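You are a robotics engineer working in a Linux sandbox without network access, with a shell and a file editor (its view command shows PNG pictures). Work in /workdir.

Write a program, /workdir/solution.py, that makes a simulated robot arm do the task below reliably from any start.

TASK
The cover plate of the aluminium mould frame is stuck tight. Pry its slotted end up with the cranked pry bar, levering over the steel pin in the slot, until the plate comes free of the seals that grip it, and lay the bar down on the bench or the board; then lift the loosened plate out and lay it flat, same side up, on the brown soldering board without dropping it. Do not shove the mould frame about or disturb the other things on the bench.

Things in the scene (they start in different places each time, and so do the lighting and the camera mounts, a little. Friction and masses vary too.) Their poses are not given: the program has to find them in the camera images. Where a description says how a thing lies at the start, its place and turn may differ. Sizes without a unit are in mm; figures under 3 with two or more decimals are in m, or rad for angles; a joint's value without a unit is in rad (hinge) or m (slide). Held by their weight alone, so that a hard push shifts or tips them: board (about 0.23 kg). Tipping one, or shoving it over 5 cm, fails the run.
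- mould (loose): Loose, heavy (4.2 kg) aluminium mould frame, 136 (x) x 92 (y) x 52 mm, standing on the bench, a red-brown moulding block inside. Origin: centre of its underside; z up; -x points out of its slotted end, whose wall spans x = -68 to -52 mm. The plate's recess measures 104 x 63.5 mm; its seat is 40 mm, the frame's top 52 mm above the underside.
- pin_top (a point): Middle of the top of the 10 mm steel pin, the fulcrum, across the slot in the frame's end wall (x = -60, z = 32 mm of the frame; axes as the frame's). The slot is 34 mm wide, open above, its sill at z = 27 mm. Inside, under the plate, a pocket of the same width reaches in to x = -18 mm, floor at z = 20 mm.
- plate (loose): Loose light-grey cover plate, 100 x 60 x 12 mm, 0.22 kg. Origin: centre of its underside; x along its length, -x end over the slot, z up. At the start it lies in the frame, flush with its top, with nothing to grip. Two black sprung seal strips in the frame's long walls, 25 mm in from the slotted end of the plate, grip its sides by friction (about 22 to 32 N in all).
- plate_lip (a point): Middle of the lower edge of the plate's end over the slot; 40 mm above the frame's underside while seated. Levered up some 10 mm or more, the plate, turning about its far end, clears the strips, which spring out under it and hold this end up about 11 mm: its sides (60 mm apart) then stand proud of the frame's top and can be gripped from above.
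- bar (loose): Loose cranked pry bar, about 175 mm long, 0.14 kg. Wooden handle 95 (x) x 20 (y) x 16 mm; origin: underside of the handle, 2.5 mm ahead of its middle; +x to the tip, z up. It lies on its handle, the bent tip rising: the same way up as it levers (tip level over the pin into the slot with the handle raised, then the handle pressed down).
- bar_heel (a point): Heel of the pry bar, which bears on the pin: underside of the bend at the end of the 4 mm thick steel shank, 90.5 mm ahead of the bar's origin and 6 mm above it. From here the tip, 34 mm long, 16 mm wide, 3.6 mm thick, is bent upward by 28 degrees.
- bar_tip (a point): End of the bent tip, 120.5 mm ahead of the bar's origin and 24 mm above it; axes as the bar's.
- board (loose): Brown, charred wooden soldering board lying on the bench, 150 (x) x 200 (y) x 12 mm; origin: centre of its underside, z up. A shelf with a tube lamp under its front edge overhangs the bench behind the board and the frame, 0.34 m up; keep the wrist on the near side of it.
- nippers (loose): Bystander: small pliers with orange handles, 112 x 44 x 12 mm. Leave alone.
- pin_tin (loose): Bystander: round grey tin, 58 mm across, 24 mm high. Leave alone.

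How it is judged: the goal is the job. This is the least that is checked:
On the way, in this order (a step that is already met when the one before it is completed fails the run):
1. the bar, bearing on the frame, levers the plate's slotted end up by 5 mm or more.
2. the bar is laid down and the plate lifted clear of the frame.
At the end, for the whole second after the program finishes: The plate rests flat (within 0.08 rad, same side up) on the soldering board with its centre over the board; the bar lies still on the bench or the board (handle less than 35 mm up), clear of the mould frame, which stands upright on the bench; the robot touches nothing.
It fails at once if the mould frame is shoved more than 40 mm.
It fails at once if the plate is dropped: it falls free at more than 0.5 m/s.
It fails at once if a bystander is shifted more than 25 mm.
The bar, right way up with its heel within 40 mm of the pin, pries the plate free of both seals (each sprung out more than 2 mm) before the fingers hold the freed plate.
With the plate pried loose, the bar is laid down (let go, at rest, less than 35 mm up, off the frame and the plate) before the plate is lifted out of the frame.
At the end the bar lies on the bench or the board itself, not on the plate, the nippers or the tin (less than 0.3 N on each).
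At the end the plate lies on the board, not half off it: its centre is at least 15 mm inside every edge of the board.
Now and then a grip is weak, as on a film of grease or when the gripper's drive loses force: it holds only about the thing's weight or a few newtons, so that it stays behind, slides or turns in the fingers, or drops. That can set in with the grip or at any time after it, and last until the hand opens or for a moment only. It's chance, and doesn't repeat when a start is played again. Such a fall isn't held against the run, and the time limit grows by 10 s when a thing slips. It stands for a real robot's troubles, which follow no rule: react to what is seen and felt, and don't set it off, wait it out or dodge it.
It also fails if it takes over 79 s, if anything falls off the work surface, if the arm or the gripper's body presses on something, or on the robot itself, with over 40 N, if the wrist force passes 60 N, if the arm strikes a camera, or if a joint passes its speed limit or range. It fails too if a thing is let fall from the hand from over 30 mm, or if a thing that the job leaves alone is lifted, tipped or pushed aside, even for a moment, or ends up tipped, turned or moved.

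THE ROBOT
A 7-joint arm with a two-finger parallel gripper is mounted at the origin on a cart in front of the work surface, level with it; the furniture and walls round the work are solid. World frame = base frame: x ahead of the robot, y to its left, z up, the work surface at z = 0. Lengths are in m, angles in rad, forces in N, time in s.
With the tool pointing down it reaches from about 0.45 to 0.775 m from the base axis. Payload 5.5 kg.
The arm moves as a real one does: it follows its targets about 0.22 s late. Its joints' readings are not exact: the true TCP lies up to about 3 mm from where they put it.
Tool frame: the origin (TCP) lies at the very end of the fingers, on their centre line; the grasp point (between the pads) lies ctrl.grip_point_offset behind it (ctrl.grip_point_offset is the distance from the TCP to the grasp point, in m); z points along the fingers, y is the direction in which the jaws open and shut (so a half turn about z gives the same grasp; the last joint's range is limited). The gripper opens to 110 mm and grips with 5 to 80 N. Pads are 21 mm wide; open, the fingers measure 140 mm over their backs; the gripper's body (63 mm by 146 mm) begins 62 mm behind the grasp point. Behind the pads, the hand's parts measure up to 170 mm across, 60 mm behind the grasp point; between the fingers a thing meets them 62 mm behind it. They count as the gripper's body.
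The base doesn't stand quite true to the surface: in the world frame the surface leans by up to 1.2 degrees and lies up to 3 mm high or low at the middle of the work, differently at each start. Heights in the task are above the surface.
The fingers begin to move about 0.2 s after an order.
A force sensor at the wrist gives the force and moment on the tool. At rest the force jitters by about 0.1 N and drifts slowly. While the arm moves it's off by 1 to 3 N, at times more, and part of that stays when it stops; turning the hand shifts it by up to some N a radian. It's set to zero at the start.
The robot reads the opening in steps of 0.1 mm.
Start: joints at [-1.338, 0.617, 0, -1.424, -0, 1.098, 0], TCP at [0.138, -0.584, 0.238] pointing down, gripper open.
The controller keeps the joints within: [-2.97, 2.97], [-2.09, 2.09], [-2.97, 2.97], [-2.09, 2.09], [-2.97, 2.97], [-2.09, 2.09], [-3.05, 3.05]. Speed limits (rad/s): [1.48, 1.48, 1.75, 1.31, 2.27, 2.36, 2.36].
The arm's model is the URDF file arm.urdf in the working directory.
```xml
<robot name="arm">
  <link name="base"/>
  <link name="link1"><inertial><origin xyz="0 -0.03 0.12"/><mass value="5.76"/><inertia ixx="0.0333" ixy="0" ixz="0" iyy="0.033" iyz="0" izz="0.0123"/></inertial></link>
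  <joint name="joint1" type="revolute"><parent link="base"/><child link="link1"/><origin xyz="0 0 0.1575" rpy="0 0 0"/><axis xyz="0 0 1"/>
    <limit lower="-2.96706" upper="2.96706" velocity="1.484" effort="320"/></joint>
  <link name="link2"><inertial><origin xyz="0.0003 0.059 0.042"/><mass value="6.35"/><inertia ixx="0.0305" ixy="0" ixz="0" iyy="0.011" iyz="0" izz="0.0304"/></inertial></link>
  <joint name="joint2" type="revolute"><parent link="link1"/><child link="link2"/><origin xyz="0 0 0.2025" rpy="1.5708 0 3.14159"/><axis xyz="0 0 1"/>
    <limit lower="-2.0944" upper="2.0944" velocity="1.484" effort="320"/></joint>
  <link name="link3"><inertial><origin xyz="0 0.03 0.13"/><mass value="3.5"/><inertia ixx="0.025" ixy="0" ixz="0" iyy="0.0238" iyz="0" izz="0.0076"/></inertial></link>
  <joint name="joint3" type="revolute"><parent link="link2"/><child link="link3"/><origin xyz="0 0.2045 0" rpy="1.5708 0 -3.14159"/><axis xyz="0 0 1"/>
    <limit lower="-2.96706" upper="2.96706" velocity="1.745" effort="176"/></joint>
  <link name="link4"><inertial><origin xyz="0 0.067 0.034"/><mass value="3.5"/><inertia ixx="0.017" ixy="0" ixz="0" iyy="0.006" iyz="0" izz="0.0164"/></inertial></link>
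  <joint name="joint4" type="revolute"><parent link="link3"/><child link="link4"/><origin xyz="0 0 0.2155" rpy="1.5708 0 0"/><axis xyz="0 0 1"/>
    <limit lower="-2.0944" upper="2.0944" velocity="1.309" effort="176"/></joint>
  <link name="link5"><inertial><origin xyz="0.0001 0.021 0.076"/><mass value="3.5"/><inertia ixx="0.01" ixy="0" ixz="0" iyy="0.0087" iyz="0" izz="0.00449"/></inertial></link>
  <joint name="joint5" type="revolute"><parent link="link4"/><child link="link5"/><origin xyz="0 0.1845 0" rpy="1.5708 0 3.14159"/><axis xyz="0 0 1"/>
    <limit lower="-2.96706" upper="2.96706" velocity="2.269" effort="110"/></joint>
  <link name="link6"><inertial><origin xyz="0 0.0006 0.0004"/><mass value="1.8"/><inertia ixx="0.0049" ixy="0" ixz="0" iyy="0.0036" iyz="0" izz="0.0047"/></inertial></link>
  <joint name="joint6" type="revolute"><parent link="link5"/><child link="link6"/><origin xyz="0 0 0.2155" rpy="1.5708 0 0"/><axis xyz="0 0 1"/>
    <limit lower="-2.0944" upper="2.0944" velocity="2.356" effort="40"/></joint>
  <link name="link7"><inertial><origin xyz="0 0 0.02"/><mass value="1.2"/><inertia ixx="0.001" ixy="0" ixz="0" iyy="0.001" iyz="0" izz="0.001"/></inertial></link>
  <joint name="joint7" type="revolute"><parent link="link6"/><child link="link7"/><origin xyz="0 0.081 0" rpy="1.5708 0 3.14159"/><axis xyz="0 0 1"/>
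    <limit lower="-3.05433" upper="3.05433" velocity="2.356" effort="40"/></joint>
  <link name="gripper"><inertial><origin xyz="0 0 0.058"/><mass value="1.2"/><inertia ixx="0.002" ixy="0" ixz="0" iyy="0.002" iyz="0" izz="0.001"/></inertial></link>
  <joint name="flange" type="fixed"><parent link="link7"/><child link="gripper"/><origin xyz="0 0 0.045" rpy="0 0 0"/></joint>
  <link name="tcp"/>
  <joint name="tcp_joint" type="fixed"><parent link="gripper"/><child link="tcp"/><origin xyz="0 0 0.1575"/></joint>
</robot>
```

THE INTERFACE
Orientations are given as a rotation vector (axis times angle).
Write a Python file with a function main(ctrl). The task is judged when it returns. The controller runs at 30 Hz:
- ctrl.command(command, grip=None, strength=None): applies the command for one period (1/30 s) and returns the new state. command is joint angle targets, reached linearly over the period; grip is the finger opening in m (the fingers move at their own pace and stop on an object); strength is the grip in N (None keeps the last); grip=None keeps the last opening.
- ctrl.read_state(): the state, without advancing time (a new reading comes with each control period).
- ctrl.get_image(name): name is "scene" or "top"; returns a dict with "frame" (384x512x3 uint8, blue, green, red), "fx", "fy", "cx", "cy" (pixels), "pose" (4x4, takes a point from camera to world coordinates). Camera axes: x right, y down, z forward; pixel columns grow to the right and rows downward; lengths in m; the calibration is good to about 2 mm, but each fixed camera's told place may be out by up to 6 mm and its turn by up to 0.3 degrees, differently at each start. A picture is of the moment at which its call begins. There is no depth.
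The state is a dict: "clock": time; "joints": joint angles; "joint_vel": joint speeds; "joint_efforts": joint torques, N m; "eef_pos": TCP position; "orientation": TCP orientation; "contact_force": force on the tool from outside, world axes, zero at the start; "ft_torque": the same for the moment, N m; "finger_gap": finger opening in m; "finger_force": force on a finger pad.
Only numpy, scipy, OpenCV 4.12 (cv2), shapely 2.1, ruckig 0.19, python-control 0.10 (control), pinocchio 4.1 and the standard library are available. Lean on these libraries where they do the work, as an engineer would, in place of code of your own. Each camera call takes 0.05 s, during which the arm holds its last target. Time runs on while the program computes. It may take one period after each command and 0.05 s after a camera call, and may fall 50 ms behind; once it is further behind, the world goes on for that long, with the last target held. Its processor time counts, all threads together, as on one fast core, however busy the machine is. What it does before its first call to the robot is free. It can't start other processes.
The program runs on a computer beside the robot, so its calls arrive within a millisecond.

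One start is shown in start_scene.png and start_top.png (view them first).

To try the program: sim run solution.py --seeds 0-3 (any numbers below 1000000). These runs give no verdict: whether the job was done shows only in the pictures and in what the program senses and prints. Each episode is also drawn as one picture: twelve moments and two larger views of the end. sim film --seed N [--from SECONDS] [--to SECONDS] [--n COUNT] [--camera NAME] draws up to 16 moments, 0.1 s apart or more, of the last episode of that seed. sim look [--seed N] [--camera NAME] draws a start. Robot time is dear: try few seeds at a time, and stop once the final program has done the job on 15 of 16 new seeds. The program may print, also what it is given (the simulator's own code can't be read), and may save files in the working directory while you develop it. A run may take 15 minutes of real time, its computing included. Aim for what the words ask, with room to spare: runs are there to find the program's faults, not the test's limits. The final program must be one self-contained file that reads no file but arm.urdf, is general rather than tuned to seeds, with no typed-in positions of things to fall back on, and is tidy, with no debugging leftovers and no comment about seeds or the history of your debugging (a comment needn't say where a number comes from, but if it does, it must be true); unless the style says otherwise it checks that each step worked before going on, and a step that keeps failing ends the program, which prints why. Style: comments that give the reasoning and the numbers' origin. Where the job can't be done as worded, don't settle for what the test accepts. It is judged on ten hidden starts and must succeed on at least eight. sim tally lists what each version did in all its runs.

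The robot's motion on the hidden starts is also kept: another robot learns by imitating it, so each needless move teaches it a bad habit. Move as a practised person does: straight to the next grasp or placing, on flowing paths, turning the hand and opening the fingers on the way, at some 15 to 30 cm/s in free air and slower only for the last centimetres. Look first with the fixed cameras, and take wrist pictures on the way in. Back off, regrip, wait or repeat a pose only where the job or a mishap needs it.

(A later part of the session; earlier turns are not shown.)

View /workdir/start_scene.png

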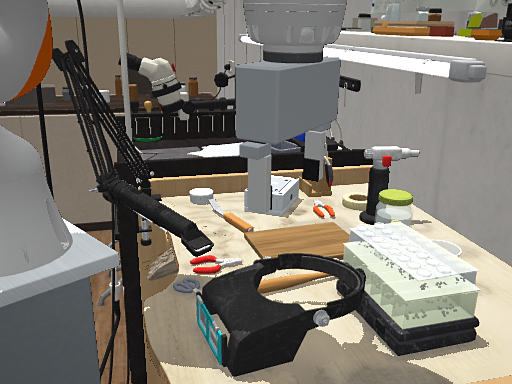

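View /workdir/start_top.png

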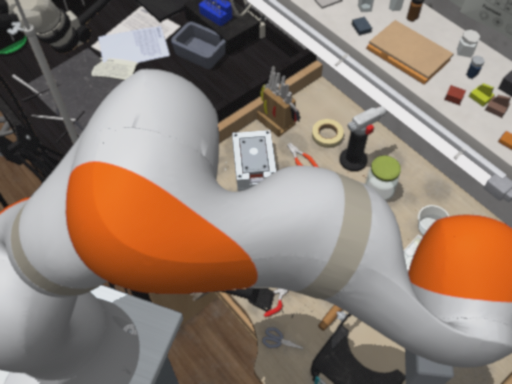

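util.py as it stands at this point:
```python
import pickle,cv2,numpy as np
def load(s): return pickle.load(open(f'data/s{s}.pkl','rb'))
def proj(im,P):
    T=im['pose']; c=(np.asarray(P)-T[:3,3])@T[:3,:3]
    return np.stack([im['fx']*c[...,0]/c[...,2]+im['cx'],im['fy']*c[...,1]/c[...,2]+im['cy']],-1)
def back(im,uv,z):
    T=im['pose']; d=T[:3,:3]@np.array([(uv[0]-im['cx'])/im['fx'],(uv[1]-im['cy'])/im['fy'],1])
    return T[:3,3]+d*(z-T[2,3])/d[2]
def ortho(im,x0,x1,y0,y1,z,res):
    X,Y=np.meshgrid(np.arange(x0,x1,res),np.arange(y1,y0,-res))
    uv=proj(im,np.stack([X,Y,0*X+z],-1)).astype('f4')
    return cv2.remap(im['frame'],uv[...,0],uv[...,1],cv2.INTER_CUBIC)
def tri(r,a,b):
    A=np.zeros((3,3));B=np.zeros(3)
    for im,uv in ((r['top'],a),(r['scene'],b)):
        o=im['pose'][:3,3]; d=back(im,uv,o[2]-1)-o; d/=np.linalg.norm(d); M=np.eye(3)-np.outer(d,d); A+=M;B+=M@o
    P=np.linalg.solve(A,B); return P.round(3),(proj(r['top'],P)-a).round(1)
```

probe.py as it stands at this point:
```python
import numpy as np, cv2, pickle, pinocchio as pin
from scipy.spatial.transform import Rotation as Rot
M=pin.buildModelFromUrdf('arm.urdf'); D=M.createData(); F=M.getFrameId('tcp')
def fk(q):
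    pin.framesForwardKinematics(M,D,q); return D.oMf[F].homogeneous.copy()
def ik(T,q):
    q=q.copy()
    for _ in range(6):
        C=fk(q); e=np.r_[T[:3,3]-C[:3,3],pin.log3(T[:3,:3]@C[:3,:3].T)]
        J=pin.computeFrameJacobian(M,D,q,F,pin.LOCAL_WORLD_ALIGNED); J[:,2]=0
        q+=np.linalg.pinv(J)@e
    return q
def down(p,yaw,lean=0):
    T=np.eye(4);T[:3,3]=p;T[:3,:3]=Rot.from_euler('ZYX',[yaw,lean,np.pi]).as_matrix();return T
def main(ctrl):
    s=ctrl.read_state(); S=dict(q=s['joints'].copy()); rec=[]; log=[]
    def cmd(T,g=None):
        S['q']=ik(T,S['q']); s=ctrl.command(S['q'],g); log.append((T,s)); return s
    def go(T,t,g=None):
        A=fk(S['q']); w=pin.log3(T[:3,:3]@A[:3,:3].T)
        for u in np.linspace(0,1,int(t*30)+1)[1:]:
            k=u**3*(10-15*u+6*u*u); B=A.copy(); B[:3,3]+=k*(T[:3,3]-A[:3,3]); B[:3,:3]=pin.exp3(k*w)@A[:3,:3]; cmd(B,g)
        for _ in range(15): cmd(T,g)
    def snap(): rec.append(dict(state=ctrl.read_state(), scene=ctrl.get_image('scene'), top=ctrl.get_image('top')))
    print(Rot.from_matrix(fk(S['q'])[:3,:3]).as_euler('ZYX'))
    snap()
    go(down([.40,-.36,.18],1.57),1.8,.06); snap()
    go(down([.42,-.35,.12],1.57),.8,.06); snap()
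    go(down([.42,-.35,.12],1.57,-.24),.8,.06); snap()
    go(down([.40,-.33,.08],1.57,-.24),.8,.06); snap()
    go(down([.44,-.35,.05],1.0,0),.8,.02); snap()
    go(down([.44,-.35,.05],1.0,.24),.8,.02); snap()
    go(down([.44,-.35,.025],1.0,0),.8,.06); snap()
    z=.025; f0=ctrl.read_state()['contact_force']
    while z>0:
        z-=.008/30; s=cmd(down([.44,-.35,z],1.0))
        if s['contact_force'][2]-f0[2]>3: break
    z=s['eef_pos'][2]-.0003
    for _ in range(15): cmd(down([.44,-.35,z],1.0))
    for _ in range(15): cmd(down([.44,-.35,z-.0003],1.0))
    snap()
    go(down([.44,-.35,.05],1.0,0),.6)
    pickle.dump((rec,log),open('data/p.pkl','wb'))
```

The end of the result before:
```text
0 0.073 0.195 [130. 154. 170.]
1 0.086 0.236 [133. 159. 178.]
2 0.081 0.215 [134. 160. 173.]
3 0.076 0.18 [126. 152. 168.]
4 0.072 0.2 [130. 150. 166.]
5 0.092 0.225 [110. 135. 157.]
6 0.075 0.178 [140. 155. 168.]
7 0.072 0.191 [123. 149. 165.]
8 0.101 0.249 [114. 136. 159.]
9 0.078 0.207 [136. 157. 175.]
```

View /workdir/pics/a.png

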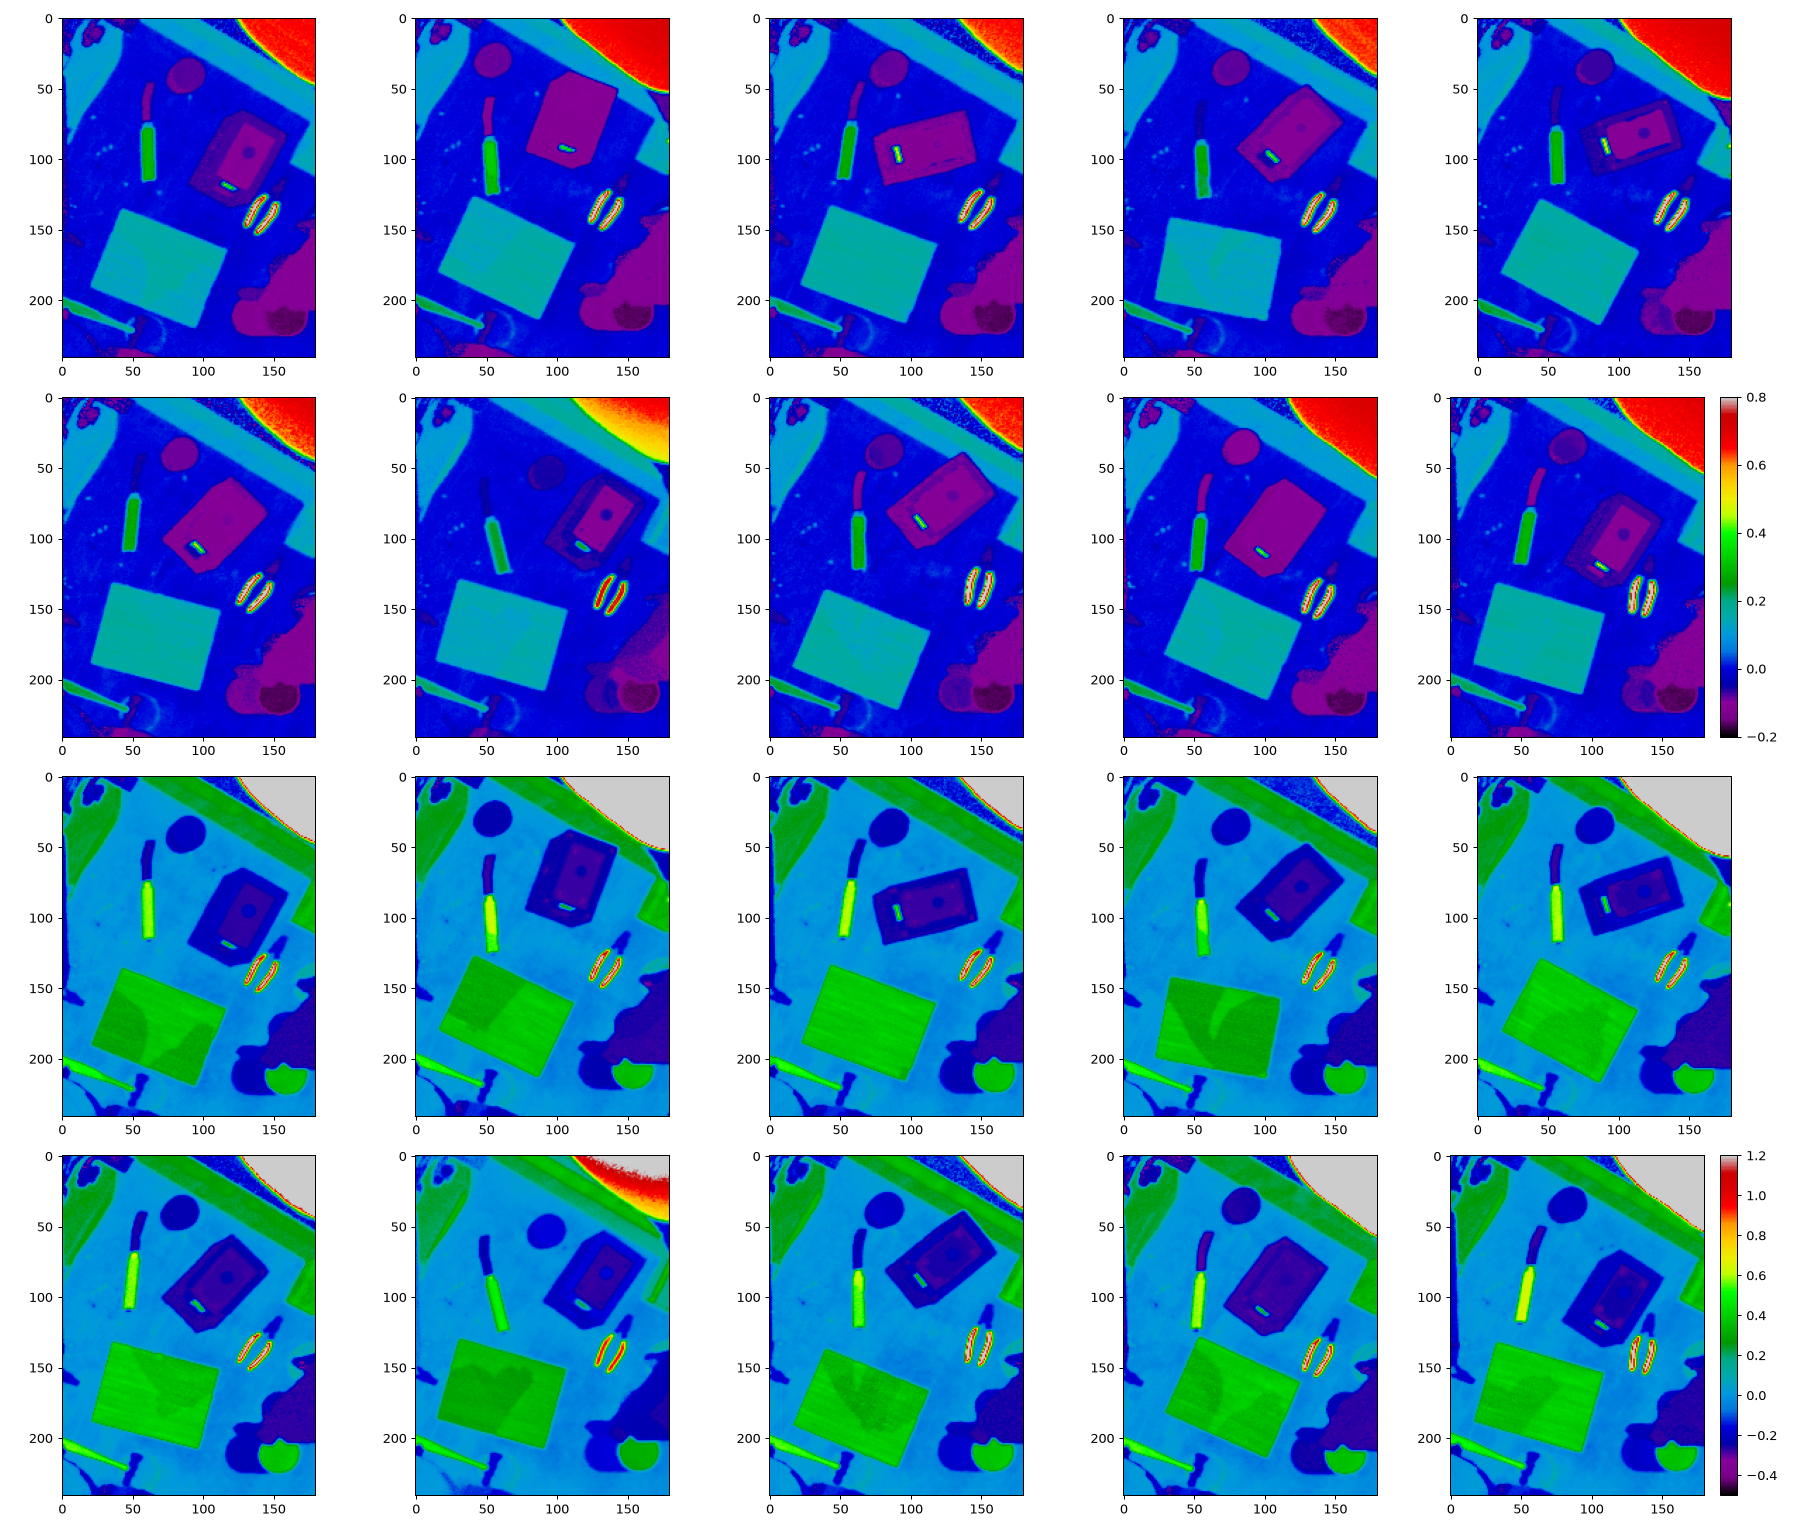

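```bash
cd /workdir; cat > v.py <<'E'
import itertools

import cv2
import numpy as np
import pinocchio as pin
from scipy.spatial import ConvexHull

cv2.setNumThreads(1)
MM = 1e-3
DEG = np.pi / 180


# ---------------------------------------------------------------- geometry

def pose(x=0.0, y=0.0, z=0.0, yaw=0.0, pitch=0.0, roll=0.0):
    """4x4 transform; a positive pitch dips the +x end."""
    T = np.eye(4)
    T[:3, :3] = pin.rpy.rpyToMatrix(float(roll), float(pitch), float(yaw))
    T[:3, 3] = x, y, z
    return T


def angles(T):
    """Yaw, pitch and roll, as pose() takes them."""
    return pin.rpy.matrixToRpy(T[:3, :3].copy())[::-1]


def apply(T, points):
    return np.asarray(points) @ T[:3, :3].T + T[:3, 3]


inv = np.linalg.inv


# ---------------------------------------------------------------- wire models (mm)

def box(xs, ys, zs):
    return np.array(list(itertools.product(xs, ys, zs)), float)


def box_edges(corners):
    return [corners[[i, i | bit]] for i in range(8) for bit in (1, 2, 4) if not i & bit]


def chain(points):
    return list(zip(points[:-1], points[1:]))


def ring(x, y, z, radius):
    return chain([(x + radius * np.cos(a), y + radius * np.sin(a), z) for a in np.linspace(0, 2 * np.pi, 9)])


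class Shape:
    """Points along a thing's edges, and the convex solids that can hide them.

    Lines show wherever they are in view; rims belong to rounded parts and show only in outline.
    """

    def __init__(self, solids, lines, rims=(), step=4.0):
        self.hulls = [np.unique(ConvexHull(s * MM).equations.round(7), axis=0) for s in solids]
        points, tangents, is_rim = [], [], []
        for k, (a, b) in enumerate(np.array([*lines, *rims], float)):
            length = np.linalg.norm(b - a)
            n = max(1, round(length / step))
            points.append(a + np.outer((np.arange(n) + 0.5) / n, b - a))
            tangents += [(b - a) / length] * n
            is_rim += [k >= len(lines)] * n
        self.points, self.tangents, self.is_rim = np.vstack(points) * MM, np.array(tangents), np.array(is_rim)

    def blocks(self, starts, rays, grow):
        """Which of the rays run through the solids, grown all round by the given distance."""
        hit = np.zeros(len(starts), bool)
        for planes in self.hulls:
            slope = rays @ planes[:, :3].T + 1e-12
            t = (grow - planes[:, 3] - starts @ planes[:, :3].T) / slope
            hit |= np.where(slope < 0, t, 0).max(1) < np.where(slope > 0, t, 1).min(1)
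        return hit

    def seen_from(self, eye):
        rays = eye - self.points
        return ~self.blocks(self.points, rays, -0.2 * MM) & ~(self.is_rim & self.blocks(self.points, -rays, -0.2 * MM))


def hand_shape(gap, BX=31.2, BY=72.7, Z0=-74.5, Z1=-147, FX=10.5, FT=15, CX=15, CT=30, CZ=-61):
    g = gap / MM / 2
    body = box((-BX, BX), (-BY, BY), (Z1, Z0))
    fingers = [box((-FX, FX), (s * g, s * (g + FT)), (CZ, 0)) for s in (-1, 1)]
    slides = [box((-CX, CX), (s * g, s * (g + CT)), (Z0+2, CZ)) for s in (-1, 1)]
    wrist = np.array([(r * np.cos(a), r * np.sin(a), z) for a in np.arange(8) * np.pi / 4
                      for r, z in ((46, Z1), (115, -290), (90, -380))])
    return Shape([body, *fingers, *slides, wrist], [e for b in (body, *fingers) for e in box_edges(b)])


FRAME_SCREWS = list(itertools.product((-60, 60), (-38.5, 38.5)))
PLATE_SCREWS = list(itertools.product((-38, 38), (-21, 21)))


def frame_shape():
    solids = [box((-50, 68), (-46, 46), (0, 52)), box((-68, 68), (-46, 46), (0, 27)),
              box((-68, 68), (17, 46), (0, 52)), box((-68, 68), (-46, -17), (0, 52))]
    outer = [e for e in box_edges(box((-68, 68), (-46, 46), (0, 52))) if not (e[:, ::2] == (-68, 52)).all()]
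    slot = chain([(-68, y, z) for y, z in ((-46, 52), (-17, 52), (-17, 27), (17, 27), (17, 52), (46, 52))])
    return Shape(solids, outer + slot + [e for x, y in FRAME_SCREWS for e in ring(x, y, 52, 3.7)], step=3)


def plate_shape():
    slab = box((-50, 50), (-30, 30), (0, 12))
    marks = [e for x, y in PLATE_SCREWS for e in ring(x, y, 12, 3.7)] + ring(9, 0, 12, 10.5)
    return Shape([slab], box_edges(slab) + marks, step=3)


def bar_shape():
    section = [(-7, 0), (7, 0), (10, 3), (10, 13), (7, 16), (-7, 16), (-10, 13), (-10, 3), (-7, 0)]
    butt, neck = ([(x, y, z) for y, z in section] for x in (-50, 45))
    shank = box((53, 90.5), (-8, 8), (6, 10))
    tip = apply(pose(90.5, 0, 6, pitch=-28 * DEG), box((0, 34), (-8, 8), (0, 3.6)))
    steel = [e for e in box_edges(shank) + box_edges(tip) if abs(e[:, 0].mean() - 90) > 3]
    return Shape([np.array(butt + neck, float), shank, tip], [], chain(butt) + list(zip(butt[:8], neck)) + steel, step=3)


def board_shape():
    slab = box((-75, 75), (-100, 100), (0, 12))
    return Shape([slab], [], box_edges(slab), step=6)


FRAME, PLATE, BAR, BOARD = frame_shape(), plate_shape(), bar_shape(), board_shape()


# ---------------------------------------------------------------- vision

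class Camera:
    def __init__(self, image):
        self.focal = np.array([image["fx"], image["fy"]])
        self.centre = np.array([image["cx"], image["cy"]])
        self.told = self.pose = np.array(image["pose"])
        self.error = np.zeros(6)
        self.views = []

    def pixels(self, points):
        return points[..., :2] / points[..., 2:] * self.focal + self.centre


class View:
    def __init__(self, camera, frame, hand, hand_model):
        self.camera, self.hand, self.hand_model = camera, hand, hand_model
        self.frame = frame
        colour = frame.astype(np.float32)
        b, g, r = cv2.split(cv2.log(colour + 15))
        self.features = cv2.merge([cv2.cvtColor(colour, cv2.COLOR_BGR2GRAY) / 250, 2.0 * (r - g), 1.3 * (r - b)])

    def visible(self, shape, T, screens):
        eye = self.camera.pose[:3, 3]
        keep = shape.seen_from(apply(inv(T), eye))
        for other, place in screens:
            points = apply(inv(place) @ T, shape.points)
            keep &= ~other.blocks(points, apply(inv(place), eye) - points, 2 * MM if other is self.hand_model else -0.5 * MM)
        return shape.points[keep], shape.tangents[keep]

    def edge_profiles(self, T, points, tangents, offsets):
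        """Pixels and normals of edge points (T: into the camera), and the contrast along each normal."""
        uv = self.camera.pixels(apply(T, points))
        along = self.camera.pixels(apply(T, points + MM * tangents)) - uv
        along /= np.linalg.norm(along, axis=1, keepdims=True)
        normal = along[:, ::-1] * (1, -1)

        def sample(across, aside):
            at = (uv + aside * along)[:, None] + (offsets + across)[:, None] * normal[:, None]
            return cv2.remap(self.features, at.astype(np.float32), None, cv2.INTER_LINEAR, borderMode=cv2.BORDER_REPLICATE)

        jump = sum(sample(0.75, a) - sample(-0.75, a) for a in (-0.5, 0.5)) / 2
        return uv, normal, np.linalg.norm(jump, axis=2)


def fit_edges(terms, sigma, start=None, reaches=(3, 2, 1.5, 1, 1, 1)):
    """Move a model until its edges lie on those in the pictures."""
    sigma = np.asarray(sigma, float)
    x = np.zeros(len(sigma)) if start is None else np.array(start, float)
    for reach in reaches:
        offsets = np.arange(-2 * reach, 2 * reach + 0.01, 0.25)
        rows, misses, weights = [], [], []
        for view, (points, tangents), place in terms:
            if not len(points):
                continue
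            uv, normal, contrast = view.edge_profiles(place(x), points, tangents, offsets)
            contrast = cv2.GaussianBlur(contrast, (5, 1), 1.2)
            peak = np.zeros_like(contrast)
            mid = contrast[:, 1:-1]
            peak[:, 1:-1] = mid * (mid > contrast[:, :-2]) * (mid >= contrast[:, 2:])
            best = (peak * np.exp(-0.5 * (offsets / reach) ** 2)).argmax(1)
            misses.append(offsets[best])
            weights.append(np.minimum(peak[np.arange(len(best)), best] / 0.15, 1) ** 2)
            rows.append(np.stack([((view.camera.pixels(apply(place(x + 0.01 * d), points)) - uv) * normal).sum(1) / 0.01
                                  for d in np.diag(sigma)], 1))
        J, miss, weight = np.vstack(rows), np.concatenate(misses), np.concatenate(weights)
        step = np.zeros(len(x))
        for _ in range(4):
            w = weight / (1 + ((miss - J @ step) / (0.5 * reach)) ** 2)
            step = np.linalg.solve(J.T * w @ J + np.eye(len(x)), J.T * w @ miss - x / sigma)
        x += step * sigma
    return x, np.mean(weight * (np.abs(miss - J @ step) < 0.8))


def calibrate(view):
    cam = view.camera
    edges = view.visible(view.hand_model, view.hand, [])
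    place = lambda x: inv(cam.told @ pose(*x)) @ view.hand
    if not cam.views:
        offsets = np.arange(-15, 15.1, 0.5)
        _, normal, contrast = view.edge_profiles(place(cam.error), *edges, offsets)
        shifts = np.array(list(itertools.product(range(-10, 11), repeat=2)))
        index = np.rint((normal @ shifts.T + 15) * 2).astype(int)
        du, dv = shifts[np.take_along_axis(np.minimum(contrast, 0.2), index, 1).sum(0).argmax()] / cam.focal
        cam.error[4:] = -du, dv
    cam.views.append((view, edges, place))
    cam.error, support = fit_edges(cam.views, [4 * MM] * 3 + [0.2 * DEG] * 3, cam.error, (1.5, 1, 1))
    cam.pose = cam.told @ pose(*cam.error)
    return support


def locate(views, shape, guess, sigma, screens=(), **kw):
    terms = [(v, v.visible(shape, guess, [(v.hand_model, v.hand), *screens]),
              lambda x, base=inv(v.camera.pose) @ guess: base @ pose(*x)) for v in views]
    x, support = fit_edges(terms, sigma, **kw)
    return guess @ pose(*x), support


CELL = 2.5 * MM
BENCH_X, BENCH_Y = np.arange(0.2, 0.72, CELL), np.arange(-0.58, 0.08, CELL)


def colour_maps(view, height):
    x, y = np.meshgrid(BENCH_X, BENCH_Y)
    uv = view.camera.pixels(apply(inv(view.camera.pose), np.dstack([x, y, np.full_like(x, height)])))
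    b, g, r = cv2.split(np.log(cv2.remap(view.frame, uv.astype(np.float32), None, cv2.INTER_LINEAR) + np.float32(2)))
    red, warm = r - g - np.median(r - g), r - b - np.median(r - b)
    spots = cv2.morphologyEx(g, cv2.MORPH_BLACKHAT, np.ones((5, 5), np.uint8))
    ramp = lambda v, knots, values: np.interp(v, knots, values).astype(np.float32)
    return {"grey": ramp(warm, (-0.14, -0.04), (1, 0)),
            "brown": ramp(red, (0.05, 0.1, 0.22, 0.3), (0, 1, 1, 0)),
            "orange": ramp(red, (0.14, 0.26, 0.5, 0.7), (0, 1, 1, 0)),
            "spot": ramp(spots, (0.1, 0.5), (0, 1))}


def search(view, height, patches, turn=2 * np.pi, step=5 * DEG):
    maps = colour_maps(view, height)
    half = int(max(np.hypot(abs(x) + l / 2, abs(y) + w / 2) for _, x, y, l, w, _ in patches) * MM / CELL) + 1
    axis = np.arange(-half, half + 1) * CELL / MM
    templates = {}
    for colour, x, y, length, width, weight in patches:
        cover = np.outer(*(np.clip((size / 2 - abs(axis - c)) * MM / CELL + 0.5, 0, 1) for c, size in ((y, width), (x, length))))
        templates[colour] = templates.get(colour, 0) + (weight * cover / cover.sum()).astype(np.float32)
    best = (-np.inf, None)
    for yaw in np.arange(0, turn, step):
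        M = cv2.getRotationMatrix2D((half, half), -yaw / DEG, 1)
        score = sum(cv2.matchTemplate(maps[c], cv2.warpAffine(t, M, t.shape), cv2.TM_CCORR) for c, t in templates.items())
        _, top, _, (i, j) = cv2.minMaxLoc(score)
        if top > best[0]:
            best = top, pose(BENCH_X[i + half], BENCH_Y[j + half], 0, yaw)
    return best[::-1]


BAR_LOOK = [("orange", 0, 0, 100, 20, 1.6), ("orange", 0, 0, 120, 44, -1.6), ("grey", 75, 0, 36, 12, 0.4)]
BOARD_LOOK = [("brown", 0, 0, 150, 200, 3.0), ("brown", 0, 0, 180, 230, -2.76)]
FRAME_LOOK = ([("grey", 0, 0, 136, 92, 1.0), ("grey", 0, 0, 160, 116, -0.6), ("orange", -62, 0, 14, 30, 0.5)]
              + [("spot", x, y, 7, 7, 0.15) for x, y in FRAME_SCREWS + PLATE_SCREWS])
E
cat >> util.py <<'E'
def overlay(view,items,P,h,S=480):
    import v as V
    cam=view.camera; u,w=cam.pixels(V.apply(V.inv(cam.pose),P)); k=S/(2*h)
    M=np.array([[k,0,S/2-k*u],[0,k,S/2-k*w]])
    o=cv2.warpAffine(view.frame,M,(S,S),flags=cv2.INTER_CUBIC)
    for sh,T in items:
        p,_=view.visible(sh,T,[] if sh is view.hand_model else [(view.hand_model,view.hand)])
        for a in cam.pixels(V.apply(V.inv(cam.pose)@T,p))*k+M[:,2]: cv2.circle(o,tuple(int(x) for x in np.rint(a*4)),4,(0,255,0),-1,cv2.LINE_AA,2)
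    return o
def mkviews(V,r,cams):
    T=np.eye(4);T[:3,3]=r['state']['eef_pos'];T[:3,:3]=cv2.Rodrigues(r['state']['orientation'])[0]
    hm=V.hand_shape(r['state']['finger_gap'])
    return [V.View(cams.setdefault(c,V.Camera(r[c])),r[c]['frame'],T,hm) for c in('top','scene')]
def fmt(T):
    import v as V
    return str((T[:3,3]*1e3).round(1))+str((V.angles(T)/V.DEG).round(1))
np.set_printoptions(suppress=True,linewidth=200)
E
cat > t1.py <<'E'
from util import *; import v as V, time
from v import *
rows=[]
for s in range(10):
    cams={}; r=load(s); t=time.process_time(); vs=mkviews(V,r[1],cams); sup=[calibrate(x) for x in vs]; t1=time.process_time()
    print(s,np.round(sup,2),'t %.3f'%(t1-t))
    res=[]
    for n,sh,h,look,turn in (('frame',FRAME,.052,FRAME_LOOK,2),('bar',BAR,.01,BAR_LOOK,2),('board',BOARD,.008,BOARD_LOOK,1)):
        t=time.process_time();G,sc=search(vs[0],h,look,turn*np.pi);t1=time.process_time(); T,su=locate(vs,sh,G,[.005,.005,.004,.05,.012,.012])
        print('  ',n,fmt(G),'%.2f'%sc,fmt(T),'%.2f t %.3f %.3f'%(su,t1-t,time.process_time()-t1)); res.append((sh,T))
    if s in(0,2,9): rows.append(np.hstack([overlay(x,res,apply(T,c),44) for (sh,T),c in zip(res,([0,0,.03],[.035,0,.01])) for x in vs]))
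cv2.imwrite('pics/a.png',np.vstack(rows))
rec,log=pickle.load(open('data/p.pkl','rb')); o=[]
for i,r in enumerate(rec):
    vs=mkviews(V,r,{}); sup=[calibrate(x) for x in vs]
    P=[.5,-.22,.03];print(i,np.round(sup,2),[(x.camera.pixels(apply(inv(x.camera.pose),P))-x.camera.pixels(apply(inv(x.camera.told),P))).round(2) for x in vs])
    if i in (0,1,6,7): o.append(np.vstack([overlay(x,[(x.hand_model,x.hand)],apply(x.hand,[0,0,-.08]),100 if i==0 else 58) for x in vs]))
cv2.imwrite('pics/b.png',np.hstack(o))
E
OMP_NUM_THREADS=1 python3 t1.py
```

View /workdir/pics/a.png

View /workdir/pics/b.png

```text
0 [0.25 0.35] t 0.034
   frame [ 530. -200.    0.][60. -0.  0.] 0.96 [ 530.4 -201.4    1.3][61.1 -0.3 -0.5] 0.57 t 0.146 0.022
   bar [ 385. -185.    0.][90. -0.  0.] 1.19 [ 384.5 -183.     6.1][92.3 -0.6  0.1] 0.63 t 0.086 0.010
   board [ 405.  -387.5    0. ][70. -0.  0.] 0.94 [ 410.1 -389.3   -1.1][67.6  0.5 -0.2] 0.55 t 0.068 0.010
1 [0.25 0.48] t 0.024
   frame [ 497.5 -152.5    0. ][70. -0.  0.] 0.93 [ 494.8 -156.1    6.3][69.2  1.2 -0.2] 0.62 t 0.131 0.018
   bar [ 370.  -227.5    0. ][95. -0.  0.] 1.20 [ 365.4 -227.2   12.1][94.5 -0.2  0.2] 0.59 t 0.086 0.012
   board [ 397.5 -390.     0. ][65. -0.  0.] 0.95 [ 397.9 -393.6    3.2][64.8 -1.  -0.4] 0.40 t 0.072 0.012
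2 [0.23 0.45] t 0.026
   frame [ 492.5 -185.     0. ][15. -0.  0.] 1.08 [ 496.4 -182.1   -5. ][14.5  0.   1.2] 0.74 t 0.121 0.019
   bar [ 370.  -182.5    0. ][80. -0.  0.] 1.15 [ 369.6 -183.6    5.2][82.2  0.4 -0. ] 0.62 t 0.086 0.011
   board [ 407.5 -382.5    0. ][70. -0.  0.] 0.95 [ 413.3 -384.5   -2.8][69.1  1.4 -0.1] 0.61 t 0.065 0.010
3 [0.26 0.43] t 0.023
   frame [ 530. -170.    0.][45. -0.  0.] 1.02 [ 531.5 -166.6   -1.1][41.3 -0.2 -1.2] 0.51 t 0.125 0.018
   bar [ 390.  -222.5    0. ][95. -0.  0.] 1.05 [ 394.6 -221.4   -7.4][93.1  0.   0.1] 0.66 t 0.084 0.011
   board [ 420. -400.    0.][80. -0.  0.] 0.94 [ 423.2 -400.3   -3.6][79.7 -0.   1. ] 0.63 t 0.069 0.010
4 [0.23 0.52] t 0.024
   frame [ 497.5 -175.     0. ][20. -0.  0.] 1.08 [ 496.5 -177.2    1.9][18.5  0.5 -0.3] 0.74 t 0.126 0.019
   bar [ 377.5 -202.5    0. ][90. -0.  0.] 1.17 [ 375.1 -202.4   12.2][92.6  0.2  0.2] 0.58 t 0.083 0.011
   board [ 402.5 -390.     0. ][60. -0.  0.] 0.94 [ 405.7 -389.3    5.4][61.6 -0.1 -0.1] 0.49 t 0.067 0.010
5 [0.32 0.6 ] t 0.021
   frame [ 415.  -202.5    0. ][ 5. -0.  0.] 1.09 [ 414.3 -201.    -6.4][5.5 0.1 0.1] 0.22 t 0.128 0.021
   bar [ 377.5 -177.5    0. ][85. -0.  0.] 1.16 [ 382.2 -173.9   -7.5][83.4  0.2  0.1] 0.67 t 0.085 0.011
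   board [ 422.5 -380.     0. ][75. -0.  0.] 0.95 [ 420.4 -378.2   -2.1][75.3  0.6  0. ] 0.52 t 0.069 0.010
6 [0.21 0.5 ] t 0.021
   frame [ 542.5 -172.5    0. ][55. -0.  0.] 0.93 [ 542.4 -173.5   -0.7][55.2  0.3 -0.2] 0.66 t 0.128 0.020
   bar [ 382.5 -210.     0. ][105.  -0.   0.] 0.94 [ 380.4 -210.5    5.8][105.   -0.4   0.2] 0.66 t 0.084 0.011
   board [ 390.  -367.5    0. ][75. -0.  0.] 0.95 [ 394.  -369.6    1. ][73.3  1.  -0.4] 0.62 t 0.069 0.010
7 [0.24 0.37] t 0.030
   frame [ 540.  -152.5    0. ][40. -0.  0.] 1.10 [ 534.2 -154.7   10.9][38.7 -0.9 -0.8] 0.57 t 0.131 0.020
   bar [ 407.5 -215.     0. ][90. -0.  0.] 1.17 [ 409.6 -211.6   -2.8][90.  -0.   0.1] 0.66 t 0.086 0.011
   board [ 415.  -407.5    0. ][70. -0.  0.] 0.92 [ 416.3 -405.8   -1.2][68.  -0.2  0.8] 0.63 t 0.070 0.010
8 [0.27 0.59] t 0.024
   frame [ 510.  -192.5    0. ][55. -0.  0.] 1.01 [ 511.1 -191.4   -2.5][53.3  0.2 -1. ] 0.64 t 0.140 0.025
   bar [ 385.  -212.5    0. ][85. -0.  0.] 1.18 [ 387.5 -209.4   -5.7][84.   0.3  0.1] 0.72 t 0.093 0.013
   board [ 447.5 -382.5    0. ][65. -0.  0.] 0.95 [ 447.6 -380.5   -2.1][66.1  0.2  0.6] 0.46 t 0.073 0.012
9 [0.17 0.49] t 0.033
   frame [ 505. -210.    0.][60. -0.  0.] 0.91 [ 506.9 -209.4   -2.4][57.5  0.3 -0.2] 0.58 t 0.126 0.019
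   bar [ 365.  -197.5    0. ][80. -0.  0.] 1.18 [ 363.3 -199.6    6.6][80.3 -0.4  0.1] 0.61 t 0.086 0.011
   board [ 390.  -377.5    0. ][75. -0.  0.] 0.95 [ 395.5 -376.6   -2.3][73.5  0.2 -0.3] 0.51 t 0.066 0.010
0 [0.12 0.43] [array([ 5.33, -1.32]), array([ 3.01, -3.07])]
1 [0.36 0.48] [array([-1.44, -4.53]), array([ 2.41, -2.77])]
2 [0.33 0.35] [array([-1.29, -4.36]), array([ 2.44, -2.83])]
3 [0.3  0.39] [array([-0.64, -4.41]), array([ 2.64, -2.5 ])]
4 [0.38 0.36] [array([-0.51, -4.36]), array([ 2.02, -0.18])]
5 [0.33 0.4 ] [array([ 0.06, -5.84]), array([ 2.33, -2.58])]
6 [0.22 0.6 ] [array([-0.47, -5.45]), array([ 2.12, -2.36])]
7 [0.27 0.43] [array([ 0.3 , -5.33]), array([ 2.46, -2.1 ])]
8 [0.29 0.43] [array([ 0.12, -5.18]), array([ 2.54, -1.93])]
```

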